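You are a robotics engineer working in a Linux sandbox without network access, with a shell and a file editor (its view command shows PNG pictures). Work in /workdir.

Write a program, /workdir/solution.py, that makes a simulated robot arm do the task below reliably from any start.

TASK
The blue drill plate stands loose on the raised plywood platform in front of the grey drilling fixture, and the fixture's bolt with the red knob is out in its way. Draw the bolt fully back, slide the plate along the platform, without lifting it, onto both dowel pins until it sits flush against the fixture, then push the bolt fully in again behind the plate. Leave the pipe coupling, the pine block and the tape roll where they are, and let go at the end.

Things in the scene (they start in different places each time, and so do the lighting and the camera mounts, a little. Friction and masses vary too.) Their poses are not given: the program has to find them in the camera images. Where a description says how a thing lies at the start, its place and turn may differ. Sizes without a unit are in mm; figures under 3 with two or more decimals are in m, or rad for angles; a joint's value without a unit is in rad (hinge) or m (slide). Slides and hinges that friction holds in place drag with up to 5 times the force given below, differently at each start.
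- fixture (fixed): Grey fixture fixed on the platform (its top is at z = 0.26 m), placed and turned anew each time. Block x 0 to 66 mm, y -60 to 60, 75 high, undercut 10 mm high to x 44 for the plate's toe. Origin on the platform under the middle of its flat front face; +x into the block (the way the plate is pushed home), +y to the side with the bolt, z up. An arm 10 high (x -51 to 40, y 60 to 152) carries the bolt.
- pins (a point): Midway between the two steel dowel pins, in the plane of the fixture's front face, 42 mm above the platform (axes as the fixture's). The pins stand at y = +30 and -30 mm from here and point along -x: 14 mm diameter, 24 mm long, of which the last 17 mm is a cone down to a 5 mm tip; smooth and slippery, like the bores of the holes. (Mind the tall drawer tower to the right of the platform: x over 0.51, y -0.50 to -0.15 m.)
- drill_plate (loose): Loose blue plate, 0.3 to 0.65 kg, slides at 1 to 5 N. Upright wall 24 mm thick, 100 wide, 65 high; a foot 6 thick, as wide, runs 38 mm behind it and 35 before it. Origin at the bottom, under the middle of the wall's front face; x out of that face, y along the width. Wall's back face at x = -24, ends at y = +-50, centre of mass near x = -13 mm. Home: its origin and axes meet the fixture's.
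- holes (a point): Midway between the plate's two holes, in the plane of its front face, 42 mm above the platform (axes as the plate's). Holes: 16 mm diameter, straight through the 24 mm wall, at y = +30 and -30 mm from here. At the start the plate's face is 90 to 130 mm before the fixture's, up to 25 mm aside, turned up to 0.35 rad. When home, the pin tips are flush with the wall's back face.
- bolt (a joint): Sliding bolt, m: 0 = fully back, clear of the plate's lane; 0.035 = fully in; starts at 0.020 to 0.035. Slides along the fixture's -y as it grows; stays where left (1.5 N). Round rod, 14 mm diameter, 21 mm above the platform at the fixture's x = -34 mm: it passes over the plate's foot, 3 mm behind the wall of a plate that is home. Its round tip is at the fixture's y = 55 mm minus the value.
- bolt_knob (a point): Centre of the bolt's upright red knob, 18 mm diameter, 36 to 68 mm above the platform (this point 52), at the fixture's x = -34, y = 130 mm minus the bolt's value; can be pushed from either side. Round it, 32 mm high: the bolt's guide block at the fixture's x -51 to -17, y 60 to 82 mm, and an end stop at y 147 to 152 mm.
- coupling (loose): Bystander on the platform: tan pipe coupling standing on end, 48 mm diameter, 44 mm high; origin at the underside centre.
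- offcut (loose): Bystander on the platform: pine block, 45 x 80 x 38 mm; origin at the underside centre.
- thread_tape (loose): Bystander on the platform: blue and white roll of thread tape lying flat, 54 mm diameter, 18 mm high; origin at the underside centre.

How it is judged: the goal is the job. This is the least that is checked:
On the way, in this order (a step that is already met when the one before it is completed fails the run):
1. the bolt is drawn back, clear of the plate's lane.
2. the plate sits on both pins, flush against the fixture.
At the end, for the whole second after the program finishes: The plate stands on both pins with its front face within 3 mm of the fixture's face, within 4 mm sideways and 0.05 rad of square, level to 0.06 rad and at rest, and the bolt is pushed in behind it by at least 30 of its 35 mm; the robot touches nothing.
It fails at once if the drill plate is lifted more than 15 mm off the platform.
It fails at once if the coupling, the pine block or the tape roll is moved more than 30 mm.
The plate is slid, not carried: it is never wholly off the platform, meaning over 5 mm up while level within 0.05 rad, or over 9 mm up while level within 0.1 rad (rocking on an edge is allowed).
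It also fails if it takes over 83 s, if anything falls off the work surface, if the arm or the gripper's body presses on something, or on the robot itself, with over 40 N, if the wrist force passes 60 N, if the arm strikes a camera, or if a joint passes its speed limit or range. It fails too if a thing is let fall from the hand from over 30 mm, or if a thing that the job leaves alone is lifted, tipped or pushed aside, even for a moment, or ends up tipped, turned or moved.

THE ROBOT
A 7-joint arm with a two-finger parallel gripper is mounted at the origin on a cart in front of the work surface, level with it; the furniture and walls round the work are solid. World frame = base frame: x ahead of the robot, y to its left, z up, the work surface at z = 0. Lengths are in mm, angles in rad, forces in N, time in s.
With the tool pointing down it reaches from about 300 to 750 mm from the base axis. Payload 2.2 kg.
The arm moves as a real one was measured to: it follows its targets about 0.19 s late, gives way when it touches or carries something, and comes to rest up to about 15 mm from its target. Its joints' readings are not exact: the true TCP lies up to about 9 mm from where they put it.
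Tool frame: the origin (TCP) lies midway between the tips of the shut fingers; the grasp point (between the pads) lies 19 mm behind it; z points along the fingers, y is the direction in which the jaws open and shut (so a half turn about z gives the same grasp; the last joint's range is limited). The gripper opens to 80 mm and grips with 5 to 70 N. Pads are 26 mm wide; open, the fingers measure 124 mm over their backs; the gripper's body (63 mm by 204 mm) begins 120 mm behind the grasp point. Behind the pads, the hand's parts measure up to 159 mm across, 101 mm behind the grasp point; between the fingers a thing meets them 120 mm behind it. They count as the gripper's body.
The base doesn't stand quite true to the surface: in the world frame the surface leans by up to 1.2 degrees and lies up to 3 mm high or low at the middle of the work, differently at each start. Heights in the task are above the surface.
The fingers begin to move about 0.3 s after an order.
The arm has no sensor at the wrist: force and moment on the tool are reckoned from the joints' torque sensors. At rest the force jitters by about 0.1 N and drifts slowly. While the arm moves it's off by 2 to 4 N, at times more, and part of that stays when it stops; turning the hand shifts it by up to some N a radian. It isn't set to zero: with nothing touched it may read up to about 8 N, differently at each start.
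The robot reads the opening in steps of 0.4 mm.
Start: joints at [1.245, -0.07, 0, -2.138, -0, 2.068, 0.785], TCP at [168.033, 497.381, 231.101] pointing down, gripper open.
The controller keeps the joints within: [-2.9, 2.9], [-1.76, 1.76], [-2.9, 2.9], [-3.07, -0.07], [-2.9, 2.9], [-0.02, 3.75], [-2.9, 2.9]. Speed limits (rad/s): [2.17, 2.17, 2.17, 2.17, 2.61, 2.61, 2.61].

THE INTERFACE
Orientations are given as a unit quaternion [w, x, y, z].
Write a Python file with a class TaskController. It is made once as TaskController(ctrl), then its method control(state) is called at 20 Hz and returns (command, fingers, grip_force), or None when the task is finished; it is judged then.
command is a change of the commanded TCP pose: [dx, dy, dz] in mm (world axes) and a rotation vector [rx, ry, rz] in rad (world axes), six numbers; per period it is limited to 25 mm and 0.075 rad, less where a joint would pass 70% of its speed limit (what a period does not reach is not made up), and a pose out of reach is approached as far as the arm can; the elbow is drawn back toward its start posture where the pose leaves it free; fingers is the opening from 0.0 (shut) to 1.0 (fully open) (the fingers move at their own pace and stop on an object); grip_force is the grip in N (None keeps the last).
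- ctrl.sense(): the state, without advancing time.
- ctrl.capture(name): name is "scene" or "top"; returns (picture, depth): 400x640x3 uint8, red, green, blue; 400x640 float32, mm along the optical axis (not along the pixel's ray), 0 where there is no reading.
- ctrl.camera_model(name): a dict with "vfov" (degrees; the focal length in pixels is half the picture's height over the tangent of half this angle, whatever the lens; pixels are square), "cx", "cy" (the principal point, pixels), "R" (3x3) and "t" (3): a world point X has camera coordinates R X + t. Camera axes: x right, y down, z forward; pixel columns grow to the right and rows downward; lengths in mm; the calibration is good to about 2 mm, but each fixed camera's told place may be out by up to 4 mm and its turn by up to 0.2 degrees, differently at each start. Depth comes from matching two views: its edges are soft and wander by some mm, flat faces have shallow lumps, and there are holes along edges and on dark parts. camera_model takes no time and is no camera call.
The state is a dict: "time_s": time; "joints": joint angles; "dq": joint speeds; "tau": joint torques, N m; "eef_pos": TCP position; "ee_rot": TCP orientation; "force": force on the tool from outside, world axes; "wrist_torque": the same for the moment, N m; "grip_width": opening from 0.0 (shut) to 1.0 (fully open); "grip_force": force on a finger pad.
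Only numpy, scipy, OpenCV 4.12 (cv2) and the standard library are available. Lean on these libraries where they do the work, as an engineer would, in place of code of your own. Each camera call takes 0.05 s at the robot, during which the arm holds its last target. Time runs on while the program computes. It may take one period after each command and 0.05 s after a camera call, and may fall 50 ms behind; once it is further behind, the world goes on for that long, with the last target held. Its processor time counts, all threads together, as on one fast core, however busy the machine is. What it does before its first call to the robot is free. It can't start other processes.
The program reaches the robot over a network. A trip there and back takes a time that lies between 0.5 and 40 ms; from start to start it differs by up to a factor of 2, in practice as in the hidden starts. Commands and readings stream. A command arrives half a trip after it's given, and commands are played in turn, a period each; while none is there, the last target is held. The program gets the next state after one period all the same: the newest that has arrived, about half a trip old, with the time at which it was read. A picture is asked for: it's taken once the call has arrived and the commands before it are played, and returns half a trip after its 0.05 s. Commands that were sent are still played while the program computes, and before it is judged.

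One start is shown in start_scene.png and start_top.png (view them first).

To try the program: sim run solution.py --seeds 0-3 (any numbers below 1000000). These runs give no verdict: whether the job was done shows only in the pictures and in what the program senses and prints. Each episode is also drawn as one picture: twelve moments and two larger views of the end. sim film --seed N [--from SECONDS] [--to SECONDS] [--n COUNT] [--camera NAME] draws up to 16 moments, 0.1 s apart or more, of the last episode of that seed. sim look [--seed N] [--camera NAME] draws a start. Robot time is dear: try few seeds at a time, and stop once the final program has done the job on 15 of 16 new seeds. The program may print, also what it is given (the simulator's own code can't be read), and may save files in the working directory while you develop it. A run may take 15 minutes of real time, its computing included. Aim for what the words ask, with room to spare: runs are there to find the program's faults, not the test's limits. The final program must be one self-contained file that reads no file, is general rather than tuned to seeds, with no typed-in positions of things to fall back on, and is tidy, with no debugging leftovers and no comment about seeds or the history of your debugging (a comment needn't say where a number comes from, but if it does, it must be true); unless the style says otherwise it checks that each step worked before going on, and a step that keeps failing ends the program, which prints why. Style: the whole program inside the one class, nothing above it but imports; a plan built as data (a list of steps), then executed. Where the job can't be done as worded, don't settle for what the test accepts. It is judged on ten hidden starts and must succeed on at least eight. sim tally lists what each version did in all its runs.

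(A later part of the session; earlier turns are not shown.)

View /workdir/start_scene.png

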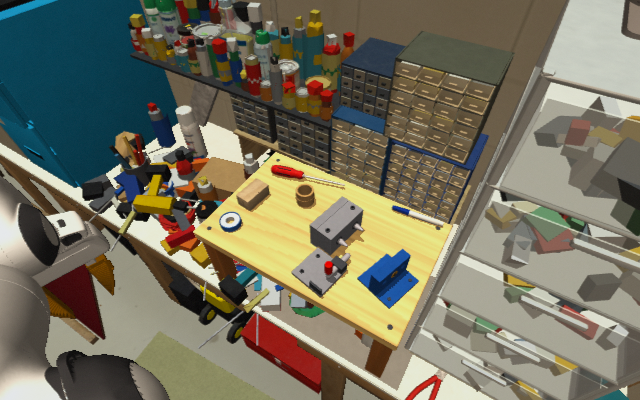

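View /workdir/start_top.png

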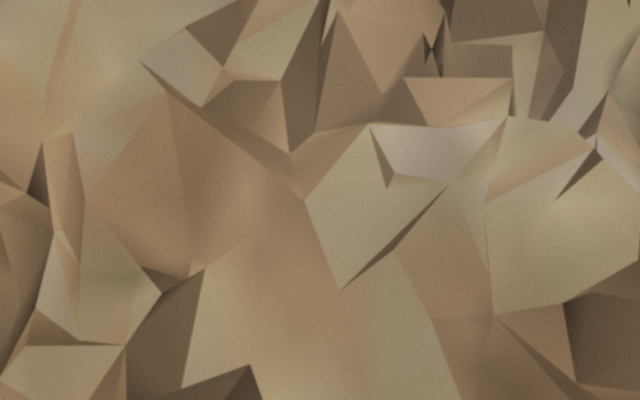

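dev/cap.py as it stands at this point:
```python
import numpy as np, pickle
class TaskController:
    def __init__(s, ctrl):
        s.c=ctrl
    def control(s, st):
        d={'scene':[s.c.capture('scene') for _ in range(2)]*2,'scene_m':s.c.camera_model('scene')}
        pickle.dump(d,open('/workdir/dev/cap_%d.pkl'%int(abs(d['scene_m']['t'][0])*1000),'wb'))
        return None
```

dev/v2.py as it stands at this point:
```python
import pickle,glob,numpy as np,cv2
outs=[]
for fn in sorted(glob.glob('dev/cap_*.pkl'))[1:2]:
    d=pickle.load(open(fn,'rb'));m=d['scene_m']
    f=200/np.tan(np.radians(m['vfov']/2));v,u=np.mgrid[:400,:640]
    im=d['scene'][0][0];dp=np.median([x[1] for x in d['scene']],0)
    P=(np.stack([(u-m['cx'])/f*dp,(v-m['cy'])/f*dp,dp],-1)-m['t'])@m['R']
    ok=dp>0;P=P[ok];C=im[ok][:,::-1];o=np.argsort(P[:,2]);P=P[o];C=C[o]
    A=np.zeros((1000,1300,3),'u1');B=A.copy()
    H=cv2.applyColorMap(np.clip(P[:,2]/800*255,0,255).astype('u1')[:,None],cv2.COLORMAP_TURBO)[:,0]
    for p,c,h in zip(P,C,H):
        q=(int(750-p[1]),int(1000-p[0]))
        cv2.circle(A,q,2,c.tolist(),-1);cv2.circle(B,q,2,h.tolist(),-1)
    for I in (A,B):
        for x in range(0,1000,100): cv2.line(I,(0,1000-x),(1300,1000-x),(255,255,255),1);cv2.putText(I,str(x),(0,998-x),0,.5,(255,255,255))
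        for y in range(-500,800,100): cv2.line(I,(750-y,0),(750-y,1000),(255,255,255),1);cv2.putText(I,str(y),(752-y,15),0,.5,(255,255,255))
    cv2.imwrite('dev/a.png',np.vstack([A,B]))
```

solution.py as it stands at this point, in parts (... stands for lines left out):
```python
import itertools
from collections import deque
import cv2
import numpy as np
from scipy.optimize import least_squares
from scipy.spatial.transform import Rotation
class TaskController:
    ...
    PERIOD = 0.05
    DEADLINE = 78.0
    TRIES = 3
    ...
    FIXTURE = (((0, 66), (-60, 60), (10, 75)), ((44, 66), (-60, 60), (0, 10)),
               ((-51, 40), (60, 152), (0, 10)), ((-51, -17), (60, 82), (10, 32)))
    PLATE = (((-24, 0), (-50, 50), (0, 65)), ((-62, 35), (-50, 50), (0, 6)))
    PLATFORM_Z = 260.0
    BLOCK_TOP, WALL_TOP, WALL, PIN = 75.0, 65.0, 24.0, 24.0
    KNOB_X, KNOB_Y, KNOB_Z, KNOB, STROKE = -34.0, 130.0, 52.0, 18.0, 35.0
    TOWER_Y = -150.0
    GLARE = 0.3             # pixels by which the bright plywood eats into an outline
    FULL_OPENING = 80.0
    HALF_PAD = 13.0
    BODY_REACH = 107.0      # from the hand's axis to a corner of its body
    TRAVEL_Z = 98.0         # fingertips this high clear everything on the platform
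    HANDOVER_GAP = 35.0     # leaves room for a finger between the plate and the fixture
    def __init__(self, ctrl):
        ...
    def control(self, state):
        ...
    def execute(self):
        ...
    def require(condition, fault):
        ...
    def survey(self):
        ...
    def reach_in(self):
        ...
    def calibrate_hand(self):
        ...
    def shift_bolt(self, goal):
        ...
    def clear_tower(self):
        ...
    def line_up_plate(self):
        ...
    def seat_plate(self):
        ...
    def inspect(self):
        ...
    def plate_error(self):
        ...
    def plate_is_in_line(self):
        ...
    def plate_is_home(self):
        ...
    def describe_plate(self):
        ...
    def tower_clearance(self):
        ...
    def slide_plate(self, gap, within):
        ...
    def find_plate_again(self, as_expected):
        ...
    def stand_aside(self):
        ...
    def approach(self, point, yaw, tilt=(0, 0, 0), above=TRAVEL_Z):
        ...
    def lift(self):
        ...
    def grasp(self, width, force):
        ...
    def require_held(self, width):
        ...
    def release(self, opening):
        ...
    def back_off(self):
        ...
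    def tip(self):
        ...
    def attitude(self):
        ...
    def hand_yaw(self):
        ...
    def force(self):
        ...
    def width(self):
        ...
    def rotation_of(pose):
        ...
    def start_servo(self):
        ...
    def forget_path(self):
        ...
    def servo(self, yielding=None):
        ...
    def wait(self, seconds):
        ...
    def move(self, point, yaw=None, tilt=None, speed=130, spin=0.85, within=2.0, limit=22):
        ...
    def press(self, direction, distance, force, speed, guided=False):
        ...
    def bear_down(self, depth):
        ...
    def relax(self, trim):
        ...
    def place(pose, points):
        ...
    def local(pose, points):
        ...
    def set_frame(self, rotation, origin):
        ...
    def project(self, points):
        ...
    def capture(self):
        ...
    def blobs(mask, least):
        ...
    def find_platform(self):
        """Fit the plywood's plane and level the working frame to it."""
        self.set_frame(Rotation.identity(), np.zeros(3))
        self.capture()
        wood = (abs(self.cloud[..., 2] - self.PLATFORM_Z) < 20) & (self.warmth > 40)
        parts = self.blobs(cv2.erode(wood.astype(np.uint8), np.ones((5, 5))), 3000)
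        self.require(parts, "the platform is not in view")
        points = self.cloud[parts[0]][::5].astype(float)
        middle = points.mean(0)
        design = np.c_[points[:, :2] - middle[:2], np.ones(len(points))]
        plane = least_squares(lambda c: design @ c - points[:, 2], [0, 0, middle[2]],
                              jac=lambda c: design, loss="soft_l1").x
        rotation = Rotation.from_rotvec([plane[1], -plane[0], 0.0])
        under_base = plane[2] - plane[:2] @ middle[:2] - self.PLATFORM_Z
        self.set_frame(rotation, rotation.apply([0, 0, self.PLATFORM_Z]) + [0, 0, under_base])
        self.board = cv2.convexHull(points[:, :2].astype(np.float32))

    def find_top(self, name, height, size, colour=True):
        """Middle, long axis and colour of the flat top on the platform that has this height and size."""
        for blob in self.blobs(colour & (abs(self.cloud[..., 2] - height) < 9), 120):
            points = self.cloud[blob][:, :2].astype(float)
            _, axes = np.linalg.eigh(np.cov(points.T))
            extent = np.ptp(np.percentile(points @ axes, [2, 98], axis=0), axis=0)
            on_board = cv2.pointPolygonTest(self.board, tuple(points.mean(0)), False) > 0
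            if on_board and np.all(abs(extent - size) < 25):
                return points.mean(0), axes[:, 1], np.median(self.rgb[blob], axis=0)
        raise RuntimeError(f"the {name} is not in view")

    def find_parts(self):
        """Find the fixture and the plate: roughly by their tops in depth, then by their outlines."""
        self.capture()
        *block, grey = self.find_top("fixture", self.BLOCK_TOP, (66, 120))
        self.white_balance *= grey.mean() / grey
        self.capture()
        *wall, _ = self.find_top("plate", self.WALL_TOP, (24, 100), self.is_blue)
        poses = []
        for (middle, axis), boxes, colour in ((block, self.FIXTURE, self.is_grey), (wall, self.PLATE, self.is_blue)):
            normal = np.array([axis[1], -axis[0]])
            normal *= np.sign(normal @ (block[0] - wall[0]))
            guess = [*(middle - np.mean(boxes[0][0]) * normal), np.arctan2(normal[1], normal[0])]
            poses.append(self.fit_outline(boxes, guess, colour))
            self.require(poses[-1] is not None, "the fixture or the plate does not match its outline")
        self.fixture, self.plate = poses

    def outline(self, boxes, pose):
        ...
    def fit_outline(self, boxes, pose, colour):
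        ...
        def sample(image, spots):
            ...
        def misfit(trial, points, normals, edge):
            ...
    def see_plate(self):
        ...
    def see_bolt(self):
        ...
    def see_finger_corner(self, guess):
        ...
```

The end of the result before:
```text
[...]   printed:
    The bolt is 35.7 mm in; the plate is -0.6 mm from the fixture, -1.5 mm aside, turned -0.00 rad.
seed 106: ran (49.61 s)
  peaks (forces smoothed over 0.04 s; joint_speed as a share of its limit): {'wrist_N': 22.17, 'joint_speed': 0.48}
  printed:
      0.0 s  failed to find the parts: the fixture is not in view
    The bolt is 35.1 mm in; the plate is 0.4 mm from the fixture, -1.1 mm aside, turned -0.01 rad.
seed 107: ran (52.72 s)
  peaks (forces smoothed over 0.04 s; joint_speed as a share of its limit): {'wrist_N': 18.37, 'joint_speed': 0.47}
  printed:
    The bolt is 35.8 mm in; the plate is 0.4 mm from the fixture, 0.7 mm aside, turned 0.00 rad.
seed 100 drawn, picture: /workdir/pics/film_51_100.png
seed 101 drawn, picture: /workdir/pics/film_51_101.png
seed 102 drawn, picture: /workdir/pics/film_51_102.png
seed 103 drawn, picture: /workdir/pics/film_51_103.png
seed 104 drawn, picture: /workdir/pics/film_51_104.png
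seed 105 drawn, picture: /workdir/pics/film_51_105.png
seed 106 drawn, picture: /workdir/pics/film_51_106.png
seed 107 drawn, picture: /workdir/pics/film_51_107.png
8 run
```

```bash
cd /workdir; sed -i 's/range(2)\]\*2/range(6)]/; s/cap_%d/hard_%d/' dev/cap.py; sim run dev/cap.py --seeds 101,106 | tail -1
cat > dev/t3.py <<'E'
exec(open('dev/t2.py').read().split('o=[]\nfor')[0])
o=[]
for fn in sorted(glob.glob('dev/hard_*.pkl'))+sorted(glob.glob('dev/cap_*.pkl')):
    c=C(pickle.load(open(fn,'rb')));r=[]
    for fr in c.d['scene'][:6 if 'hard' in fn else 2]:
        c.o=fr;v=solution.TaskController(c);v.find_platform();v.capture()
        for col,h in((True,75),(v.is_blue,65)):
          for b in v.blobs(col&(abs(v.cloud[...,2]-h)<9),120):
            p=v.cloud[b][:,:2].astype(float);_,ax=np.linalg.eigh(np.cov(p.T));e=np.ptp(np.percentile(p@ax,[2,98],axis=0),axis=0)
            if cv2.pointPolygonTest(v.board,tuple(p.mean(0)),False)>0:
                r.append((int(b.sum()),e.round().tolist()))
                if 'hard' in fn and h==75: I=fr[0][...,::-1].copy();I[abs(v.cloud[...,2]-h)<9]=(255,0,255);I[b]=(0,255,0);o.append(I[100:330,200:480])
                break
    print(fn,r)
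cv2.imwrite('dev/a.png',np.vstack([np.hstack(o[:6]),np.hstack(o[6:12])]))
E
python3 dev/t3.py
```

View /workdir/dev/a.png

```text
2 run
dev/hard_193333.pkl [(989, [64.0, 112.0]), (353, [23.0, 94.0]), (953, [62.0, 110.0]), (342, [23.0, 93.0]), (958, [62.0, 111.0]), (336, [23.0, 96.0]), (929, [59.0, 112.0]), (328, [21.0, 97.0]), (950, [62.0, 112.0]), (350, [24.0, 94.0]), (981, [63.0, 111.0]), (354, [22.0, 96.0])]
dev/hard_194645.pkl [(967, [62.0, 112.0]), (372, [26.0, 93.0]), (957, [61.0, 111.0]), (330, [24.0, 93.0]), (977, [61.0, 111.0]), (351, [25.0, 93.0]), (948, [60.0, 112.0]), (376, [26.0, 93.0]), (954, [62.0, 110.0]), (352, [25.0, 93.0]), (960, [61.0, 110.0]), (362, [25.0, 94.0])]
dev/cap_162782.pkl [(964, [63.0, 112.0]), (273, [19.0, 90.0]), (988, [66.0, 112.0]), (300, [20.0, 91.0])]
dev/cap_166844.pkl [(1067, [62.0, 111.0]), (383, [23.0, 96.0]), (1051, [61.0, 110.0]), (389, [24.0, 94.0])]
dev/cap_170023.pkl [(935, [61.0, 111.0]), (281, [19.0, 95.0]), (947, [61.0, 113.0]), (284, [20.0, 94.0])]
dev/cap_174316.pkl [(1109, [63.0, 111.0]), (455, [25.0, 95.0]), (1124, [62.0, 114.0]), (451, [26.0, 93.0])]
dev/cap_176700.pkl [(911, [62.0, 110.0]), (348, [26.0, 91.0]), (907, [61.0, 111.0]), (342, [25.0, 93.0])]
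dev/cap_179006.pkl [(925, [64.0, 115.0]), (238, [18.0, 93.0]), (948, [64.0, 114.0]), (248, [19.0, 96.0])]
dev/cap_179475.pkl [(976, [65.0, 113.0]), (377, [25.0, 94.0]), (957, [62.0, 114.0]), (371, [24.0, 94.0])]
dev/cap_180884.pkl [(939, [63.0, 111.0]), (358, [22.0, 94.0]), (927, [62.0, 110.0]), (345, [21.0, 95.0])]
dev/cap_181393.pkl [(1038, [60.0, 113.0]), (337, [20.0, 92.0]), (1025, [59.0, 113.0]), (336, [20.0, 93.0])]
dev/cap_181735.pkl [(965, [64.0, 113.0]), (358, [24.0, 97.0]), (937, [62.0, 112.0]), (351, [24.0, 100.0])]
dev/cap_187058.pkl [(979, [63.0, 115.0]), (345, [23.0, 92.0]), (996, [64.0, 115.0]), (326, [22.0, 92.0])]
dev/cap_189410.pkl [(1031, [62.0, 113.0]), (294, [20.0, 96.0]), (1041, [62.0, 114.0]), (298, [18.0, 95.0])]
dev/cap_189535.pkl [(863, [64.0, 112.0]), (355, [25.0, 94.0]), (885, [64.0, 114.0]), (365, [25.0, 93.0])]
dev/cap_190318.pkl [(952, [63.0, 111.0]), (352, [23.0, 95.0]), (955, [62.0, 113.0]), (368, [24.0, 96.0])]
dev/cap_191561.pkl [(880, [63.0, 113.0]), (300, [23.0, 96.0]), (882, [62.0, 114.0]), (299, [25.0, 95.0])]
dev/cap_192990.pkl [(940, [62.0, 113.0]), (346, [26.0, 92.0]), (927, [62.0, 111.0]), (342, [24.0, 92.0])]
dev/cap_193471.pkl [(993, [61.0, 111.0]), (326, [21.0, 96.0]), (1014, [61.0, 113.0]), (329, [22.0, 95.0])]
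dev/cap_193676.pkl [(1132, [62.0, 110.0]), (403, [22.0, 94.0]), (1120, [62.0, 111.0]), (423, [22.0, 96.0])]
dev/cap_194570.pkl [(900, [63.0, 116.0]), (365, [27.0, 92.0]), (893, [62.0, 116.0]), (360, [26.0, 94.0])]
dev/cap_195218.pkl [(1120, [61.0, 113.0]), (439, [24.0, 97.0]), (1149, [62.0, 116.0]), (435, [23.0, 97.0])]
dev/cap_196980.pkl [(997, [64.0, 110.0]), (313, [19.0, 100.0]), (980, [63.0, 110.0]), (318, [20.0, 100.0])]
dev/cap_201281.pkl [(969, [61.0, 111.0]), (315, [20.0, 93.0]), (975, [61.0, 112.0]), (315, [20.0, 93.0])]
dev/cap_203468.pkl [(927, [63.0, 110.0]), (392, [26.0, 95.0]), (935, [64.0, 111.0]), (395, [27.0, 97.0])]
dev/cap_203823.pkl [(1017, [62.0, 111.0]), (443, [24.0, 98.0]), (1033, [62.0, 113.0]), (408, [24.0, 92.0])]
dev/cap_203972.pkl [(1065, [63.0, 113.0]), (422, [24.0, 93.0]), (1092, [63.0, 115.0]), (420, [24.0, 92.0])]
dev/cap_204945.pkl [(900, [64.0, 115.0]), (389, [26.0, 94.0]), (893, [63.0, 115.0]), (400, [26.0, 96.0])]
dev/cap_208092.pkl [(1037, [63.0, 114.0]), (338, [21.0, 98.0]), (1017, [63.0, 113.0]), (310, [20.0, 98.0])]
dev/cap_213391.pkl [(1090, [64.0, 116.0]), (409, [22.0, 97.0]), (1071, [63.0, 115.0]), (425, [23.0, 98.0])]
dev/cap_214015.pkl [(930, [60.0, 113.0]), (398, [24.0, 96.0]), (907, [59.0, 114.0]), (386, [24.0, 93.0])]
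dev/cap_215745.pkl [(989, [63.0, 113.0]), (365, [23.0, 93.0]), (1012, [63.0, 115.0]), (413, [26.0, 93.0])]
```

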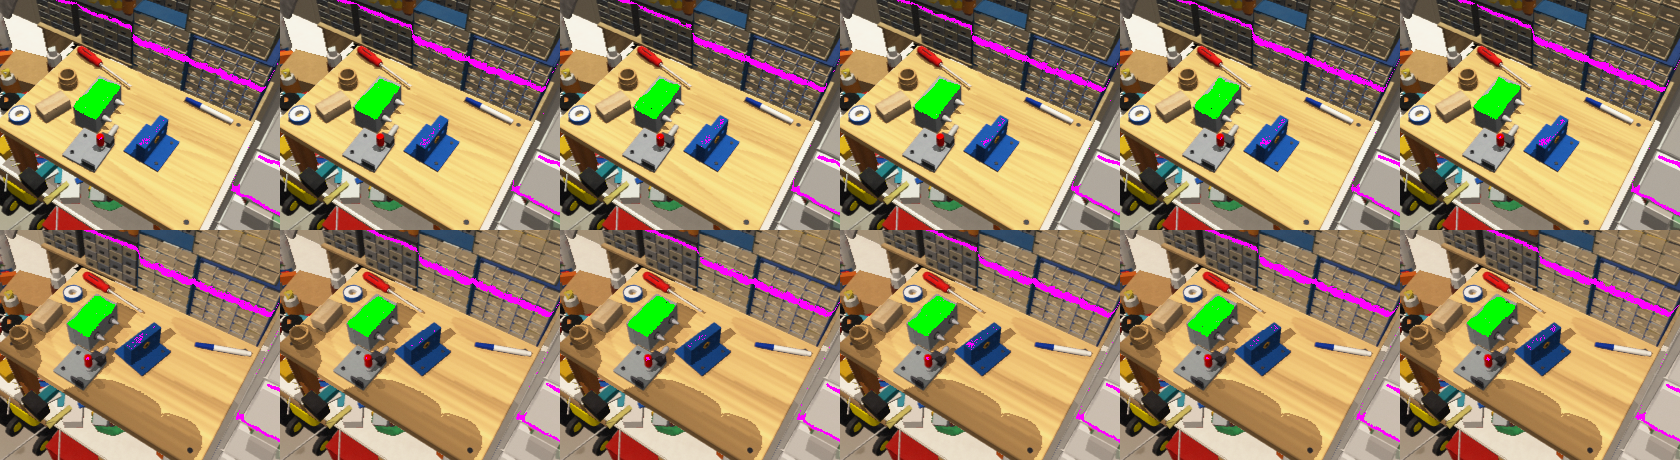

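```bash
cd /workdir; cat > dev/t4.py <<'E'
exec(open('dev/t2.py').read().split('o=[]\nfor')[0])
o=[]
for fn in sorted(glob.glob('dev/hard_*.pkl'))+sorted(glob.glob('dev/cap_*.pkl')):
    c=C(pickle.load(open(fn,'rb')));r=[]
    for fr in c.d['scene'][:6 if 'hard' in fn else 2]:
        c.o=fr;v=solution.TaskController(c);v.find_platform();v.find_parts()
        r.append((int(cv2.contourArea(v.board)/1000),int(cv2.pointPolygonTest(v.board,tuple(v.place(v.fixture,[33,0,0])[:2]),True))))
        if 'hard' in fn:
            I=fr[0][...,::-1].copy();b=v.board[:,0];cv2.polylines(I,[v.project(np.c_[b,0*b[:,0]]).astype('i4')],True,(0,0,255),2)
            w=cv2.erode(((abs(v.cloud[...,2])<20)&(v.warmth>40)).astype('u1'),np.ones((5,5)))>0;I[w]=I[w]//2;o.append(I[120:380,170:480])
    print(fn,r)
cv2.imwrite('dev/a.png',np.vstack([np.hstack(o[:6]),np.hstack(o[6:12])]))
E
python3 dev/t4.py
```

View /workdir/dev/a.png

```text
dev/hard_193333.pkl [(176, 172), (179, 172), (168, 145), (129, 48), (130, 43), (178, 170)]
dev/hard_194645.pkl [(171, 121), (135, 18), (162, 89), (167, 108), (173, 129), (171, 121)]
dev/cap_162782.pkl [(180, 152), (181, 153)]
dev/cap_166844.pkl [(181, 161), (181, 160)]
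dev/cap_170023.pkl [(171, 93), (179, 126)]
dev/cap_174316.pkl [(180, 170), (181, 174)]
dev/cap_176700.pkl [(172, 96), (168, 92)]
dev/cap_179006.pkl [(173, 95), (173, 94)]
dev/cap_179475.pkl [(165, 86), (174, 110)]
dev/cap_180884.pkl [(183, 139), (181, 138)]
dev/cap_181393.pkl [(177, 163), (180, 166)]
dev/cap_181735.pkl [(183, 120), (184, 122)]
dev/cap_187058.pkl [(184, 152), (181, 151)]
dev/cap_189410.pkl [(183, 156), (183, 158)]
dev/cap_189535.pkl [(159, 38), (159, 38)]
dev/cap_190318.pkl [(173, 129), (180, 132)]
dev/cap_191561.pkl [(161, 61), (163, 68)]
dev/cap_192990.pkl [(182, 139), (181, 135)]
dev/cap_193471.pkl [(181, 170), (181, 168)]
dev/cap_193676.pkl [(186, 167), (184, 167)]
dev/cap_194570.pkl [(176, 95), (167, 59)]
dev/cap_195218.pkl [(183, 172), (182, 173)]
dev/cap_196980.pkl [(184, 116), (182, 110)]
dev/cap_201281.pkl [(182, 157), (182, 158)]
dev/cap_203468.pkl [(177, 108), (177, 109)]
dev/cap_203823.pkl [(184, 147), (175, 136)]
dev/cap_203972.pkl [(179, 158), (178, 161)]
dev/cap_204945.pkl [(180, 127), (163, 87)]
dev/cap_208092.pkl [(178, 148), (182, 148)]
dev/cap_213391.pkl [(180, 155), (183, 155)]
dev/cap_214015.pkl [(180, 79), (184, 81)]
dev/cap_215745.pkl [(181, 164), (182, 162)]
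```

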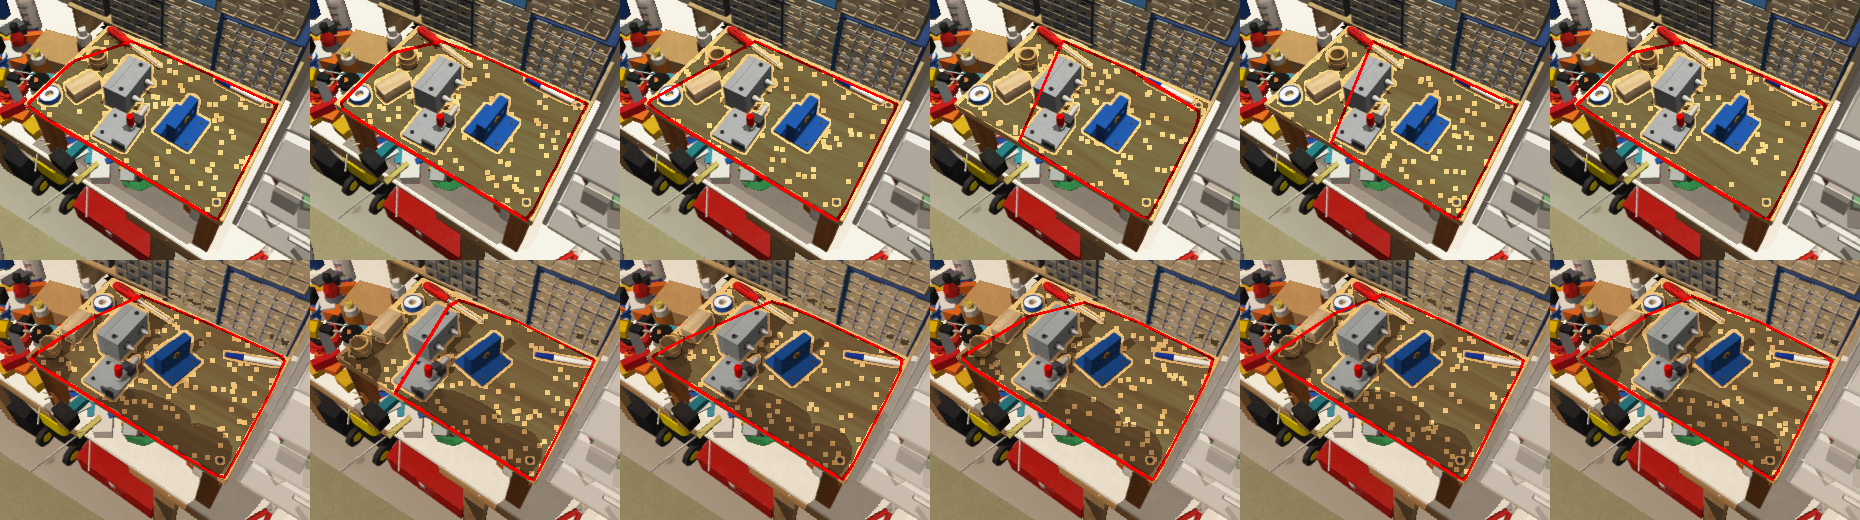

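```bash
cd /workdir; python3 - <<'E'
s=open('solution.py').read()
def R(a,b):
    global s
    assert s.count(a)==1,(a,s.count(a)); s=s.replace(a,b)
R("parts = self.blobs(cv2.erode(wood.astype(np.uint8), np.ones((5, 5))), 3000)","parts = self.blobs(cv2.erode(cv2.medianBlur(wood.astype(np.uint8), 3), np.ones((5, 5))), 3000)")
R("self.cloud[parts[0]][::5]","self.cloud[parts[0] & wood][::5]")
R('''size, colour=True):
        """Middle, long axis and colour of the flat top on the platform that has this height and size."""''','''size, colour=True, margin=0):
        """Middle, long axis and colour of a flat top of this height and size, within a margin of the plywood."""''')
R("tuple(points.mean(0)), False) > 0","tuple(points.mean(0)), True) > -margin")
R('''        *block, grey = self.find_top("fixture", self.BLOCK_TOP, (66, 120))''','''        # The fixture spans the platform and can cut off the plywood behind it in the picture.
        *block, grey = self.find_top("fixture", self.BLOCK_TOP, (66, 120), margin=100)''')
open('solution.py','w').write(s)
E
python3 dev/t4.py | head -8; python3 dev/t4.py | wc -l; sim run solution.py --seeds 200-207 | grep -v 'done:'
```

```text
dev/hard_193333.pkl [(183, 171), (183, 171), (184, 172), (183, 171), (183, 170), (184, 171)]
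dev/hard_194645.pkl [(179, 156), (171, 117), (180, 156), (173, 123), (181, 161), (177, 152)]
dev/cap_162782.pkl [(184, 154), (182, 153)]
dev/cap_166844.pkl [(182, 161), (184, 160)]
dev/cap_170023.pkl [(180, 129), (181, 127)]
dev/cap_174316.pkl [(183, 172), (181, 174)]
dev/cap_176700.pkl [(173, 96), (171, 96)]
dev/cap_179006.pkl [(186, 147), (187, 147)]
32
seed 200: ran (48.95 s)
  peaks (forces smoothed over 0.04 s; joint_speed as a share of its limit): {'wrist_N': 20.42, 'joint_speed': 0.48}
  printed:
    The bolt is 35.5 mm in; the plate is -0.7 mm from the fixture, -0.5 mm aside, turned -0.01 rad.
seed 201: ran (50.19 s)
  peaks (forces smoothed over 0.04 s; joint_speed as a share of its limit): {'wrist_N': 18.86, 'joint_speed': 0.48}
  printed:
    The bolt is 35.2 mm in; the plate is -0.5 mm from the fixture, -1.6 mm aside, turned 0.00 rad.
seed 202: ran (51.32 s)
  peaks (forces smoothed over 0.04 s; joint_speed as a share of its limit): {'wrist_N': 19.62, 'joint_speed': 0.48}
  printed:
    The bolt is 36.9 mm in; the plate is -0.2 mm from the fixture, -0.6 mm aside, turned -0.00 rad.
seed 203: ran (50.6 s)
  peaks (forces smoothed over 0.04 s; joint_speed as a share of its limit): {'wrist_N': 21.53, 'joint_speed': 0.48}
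  printed:
    The bolt is 34.6 mm in; the plate is -0.5 mm from the fixture, -1.1 mm aside, turned -0.01 rad.
seed 204: ran (51.43 s)
  peaks (forces smoothed over 0.04 s; joint_speed as a share of its limit): {'wrist_N': 19.47, 'joint_speed': 0.48}
  printed:
    The bolt is 35.4 mm in; the plate is -0.1 mm from the fixture, -2.4 mm aside, turned -0.01 rad.
seed 205: ran (49.87 s)
  peaks (forces smoothed over 0.04 s; joint_speed as a share of its limit): {'wrist_N': 18.96, 'joint_speed': 0.48}
  printed:
    The bolt is 35.4 mm in; the plate is -0.3 mm from the fixture, -2.6 mm aside, turned -0.00 rad.
seed 206: ran (48.52 s)
  peaks (forces smoothed over 0.04 s; joint_speed as a share of its limit): {'wrist_N': 19.64, 'joint_speed': 0.47}
  printed:
    The bolt is 36.0 mm in; the plate is -0.7 mm from the fixture, -2.6 mm aside, turned -0.01 rad.
seed 207: ran (48.88 s)
  peaks (forces smoothed over 0.04 s; joint_speed as a share of its limit): {'wrist_N': 20.0, 'joint_speed': 0.47}
  printed:
    The bolt is 36.9 mm in; the plate is 0.3 mm from the fixture, -2.0 mm aside, turned 0.00 rad.
seed 200 drawn, picture: /workdir/pics/film_61_200.png
seed 201 drawn, picture: /workdir/pics/film_61_201.png
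seed 202 drawn, picture: /workdir/pics/film_61_202.png
seed 203 drawn, picture: /workdir/pics/film_61_203.png
seed 204 drawn, picture: /workdir/pics/film_61_204.png
seed 205 drawn, picture: /workdir/pics/film_61_205.png
seed 206 drawn, picture: /workdir/pics/film_61_206.png
seed 207 drawn, picture: /workdir/pics/film_61_207.png
8 run
```

```bash
cd /workdir; sim run solution.py --seeds 208-215 | grep -v 'done:'; sim tally
python3 - <<'E'
import cv2,glob,numpy as np
o=[]
for s in range(200,216):
    I=cv2.imread(sorted(glob.glob(f'pics/film_*_{s}.png'))[-1])
    a=cv2.resize(I[0:225,0:300][65:200,80:250],(340,270),interpolation=2);b=I[675:,600:][130:400,160:500]
    o.append(np.hstack([a,b]));cv2.putText(o[-1],str(s),(5,20),0,.7,(0,0,255),2)
o+=[o[0]*0]*2
cv2.imwrite('dev/a.png',np.vstack([np.hstack(o[i:i+3]) for i in range(0,18,3)]))
E
```

View /workdir/dev/a.png

```text
seed 208: ran (48.86 s)
  peaks (forces smoothed over 0.04 s; joint_speed as a share of its limit): {'wrist_N': 19.08, 'joint_speed': 0.47}
  printed:
    The bolt is 35.2 mm in; the plate is -0.3 mm from the fixture, -1.7 mm aside, turned -0.01 rad.
seed 209: ran (49.18 s, 0.05 s of it while the program computed)
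  peaks (forces smoothed over 0.04 s; joint_speed as a share of its limit): {'wrist_N': 20.12, 'joint_speed': 0.48}
  printed:
    The bolt is 36.0 mm in; the plate is -0.8 mm from the fixture, -1.4 mm aside, turned -0.01 rad.
seed 210: ran (49.83 s)
  peaks (forces smoothed over 0.04 s; joint_speed as a share of its limit): {'wrist_N': 22.12, 'joint_speed': 0.47}
  printed:
    The bolt is 36.1 mm in; the plate is -1.0 mm from the fixture, -1.3 mm aside, turned -0.01 rad.
seed 211: ran (56.58 s)
  peaks (forces smoothed over 0.04 s; joint_speed as a share of its limit): {'wrist_N': 21.4, 'joint_speed': 0.49}
  printed:
    The bolt is 35.9 mm in; the plate is 0.3 mm from the fixture, 0.6 mm aside, turned 0.00 rad.
seed 212: ran (50.58 s)
  peaks (forces smoothed over 0.04 s; joint_speed as a share of its limit): {'wrist_N': 20.27, 'joint_speed': 0.48}
  printed:
    The bolt is 35.7 mm in; the plate is -0.3 mm from the fixture, 0.4 mm aside, turned -0.01 rad.
seed 213: ran (48.69 s)
  peaks (forces smoothed over 0.04 s; joint_speed as a share of its limit): {'wrist_N': 18.25, 'joint_speed': 0.47}
  printed:
    The bolt is 37.0 mm in; the plate is -0.7 mm from the fixture, -3.2 mm aside, turned -0.01 rad.
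seed 214: ran (52.08 s, 0.06 s of it while the program computed)
  peaks (forces smoothed over 0.04 s; joint_speed as a share of its limit): {'wrist_N': 19.98, 'joint_speed': 0.48}
  printed:
    The bolt is 35.4 mm in; the plate is -0.1 mm from the fixture, 0.8 mm aside, turned 0.00 rad.
seed 215: ran (50.92 s)
  peaks (forces smoothed over 0.04 s; joint_speed as a share of its limit): {'wrist_N': 19.7, 'joint_speed': 0.47}
  printed:
    The bolt is 35.8 mm in; the plate is -0.3 mm from the fixture, 0.3 mm aside, turned 0.00 rad.
seed 208 drawn, picture: /workdir/pics/film_69_208.png
seed 209 drawn, picture: /workdir/pics/film_69_209.png
seed 210 drawn, picture: /workdir/pics/film_69_210.png
seed 211 drawn, picture: /workdir/pics/film_69_211.png
seed 212 drawn, picture: /workdir/pics/film_69_212.png
seed 213 drawn, picture: /workdir/pics/film_69_213.png
seed 214 drawn, picture: /workdir/pics/film_69_214.png
seed 215 drawn, picture: /workdir/pics/film_69_215.png
8 run
version 1, dev/cap.py: 6 runs, on seeds 0-5; peak wrist force 0 N, highest fall 0 mm, largest shift of a thing to be left alone 1 mm
version 2, dev/exp.py: 1 runs, on seeds 1; peak wrist force 14 N, highest fall 0 mm, largest shift of a thing to be left alone 1 mm
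version 3, dev/cap.py: 24 runs, on seeds 6-29; peak wrist force 0 N, highest fall 0 mm, largest shift of a thing to be left alone 1 mm
version 4, dev/dbg.py: 1 runs, on seeds 1; peak wrist force 10 N, highest fall 0 mm, largest shift of a thing to be left alone 1 mm
version 5, dev/dbg.py: 1 runs, on seeds 1; peak wrist force 20 N, highest fall 0 mm, largest shift of a thing to be left alone 1 mm
version 6, dev/dbg.py: 3 runs, on seeds 2-4; peak wrist force 12 N, highest fall 0 mm, largest shift of a thing to be left alone 1 mm
version 7, dev/dbg.py: 3 runs, on seeds 2,4,17; peak wrist force 21 N, highest fall 0 mm, largest shift of a thing to be left alone 1 mm
version 8, dev/dbg.py: 3 runs, on seeds 2,10,18; peak wrist force 21 N, highest fall 0 mm, largest shift of a thing to be left alone 1 mm
version 9, dev/dbg.py: 1 runs, on seeds 3; peak wrist force 20 N, highest fall 0 mm, largest shift of a thing to be left alone 0 mm
version 10, solution.py: 8 runs, on seeds 100-107; peak wrist force 22 N, highest fall 0 mm, largest shift of a thing to be left alone 1 mm
version 11, dev/cap.py: 2 runs, on seeds 101,106; peak wrist force 0 N, highest fall 0 mm, largest shift of a thing to be left alone 1 mm
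version 12, solution.py as it stands: 16 runs, on seeds 200-215; peak wrist force 22 N, highest fall 0 mm, largest shift of a thing to be left alone 1 mm
```

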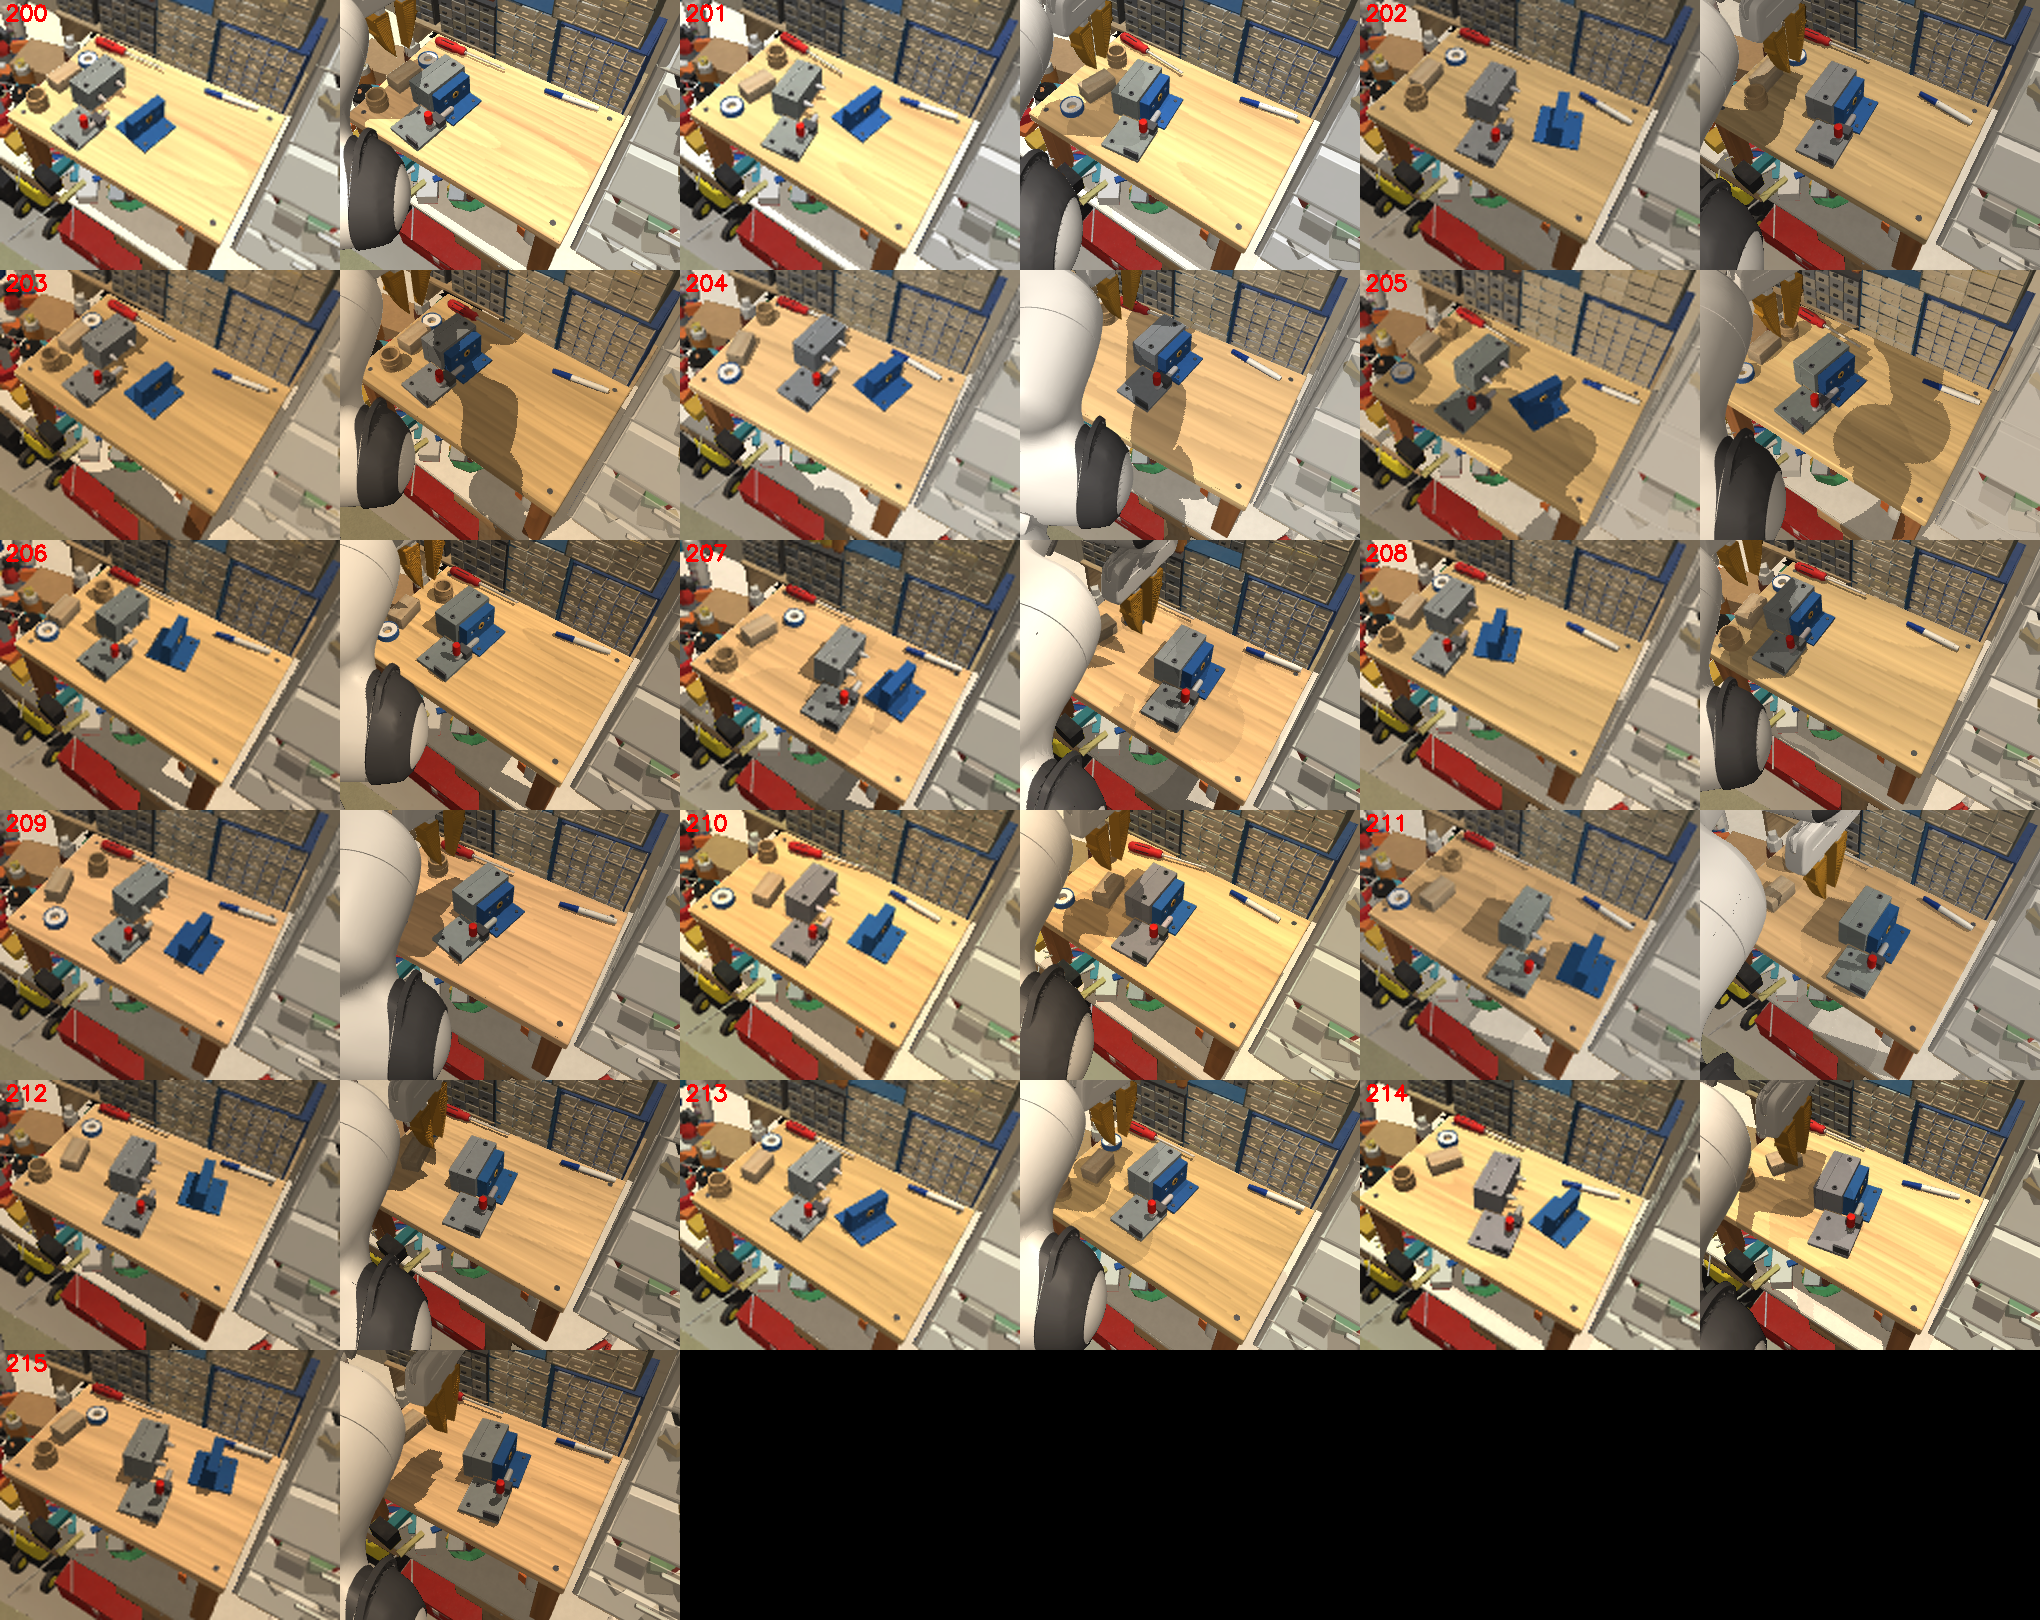

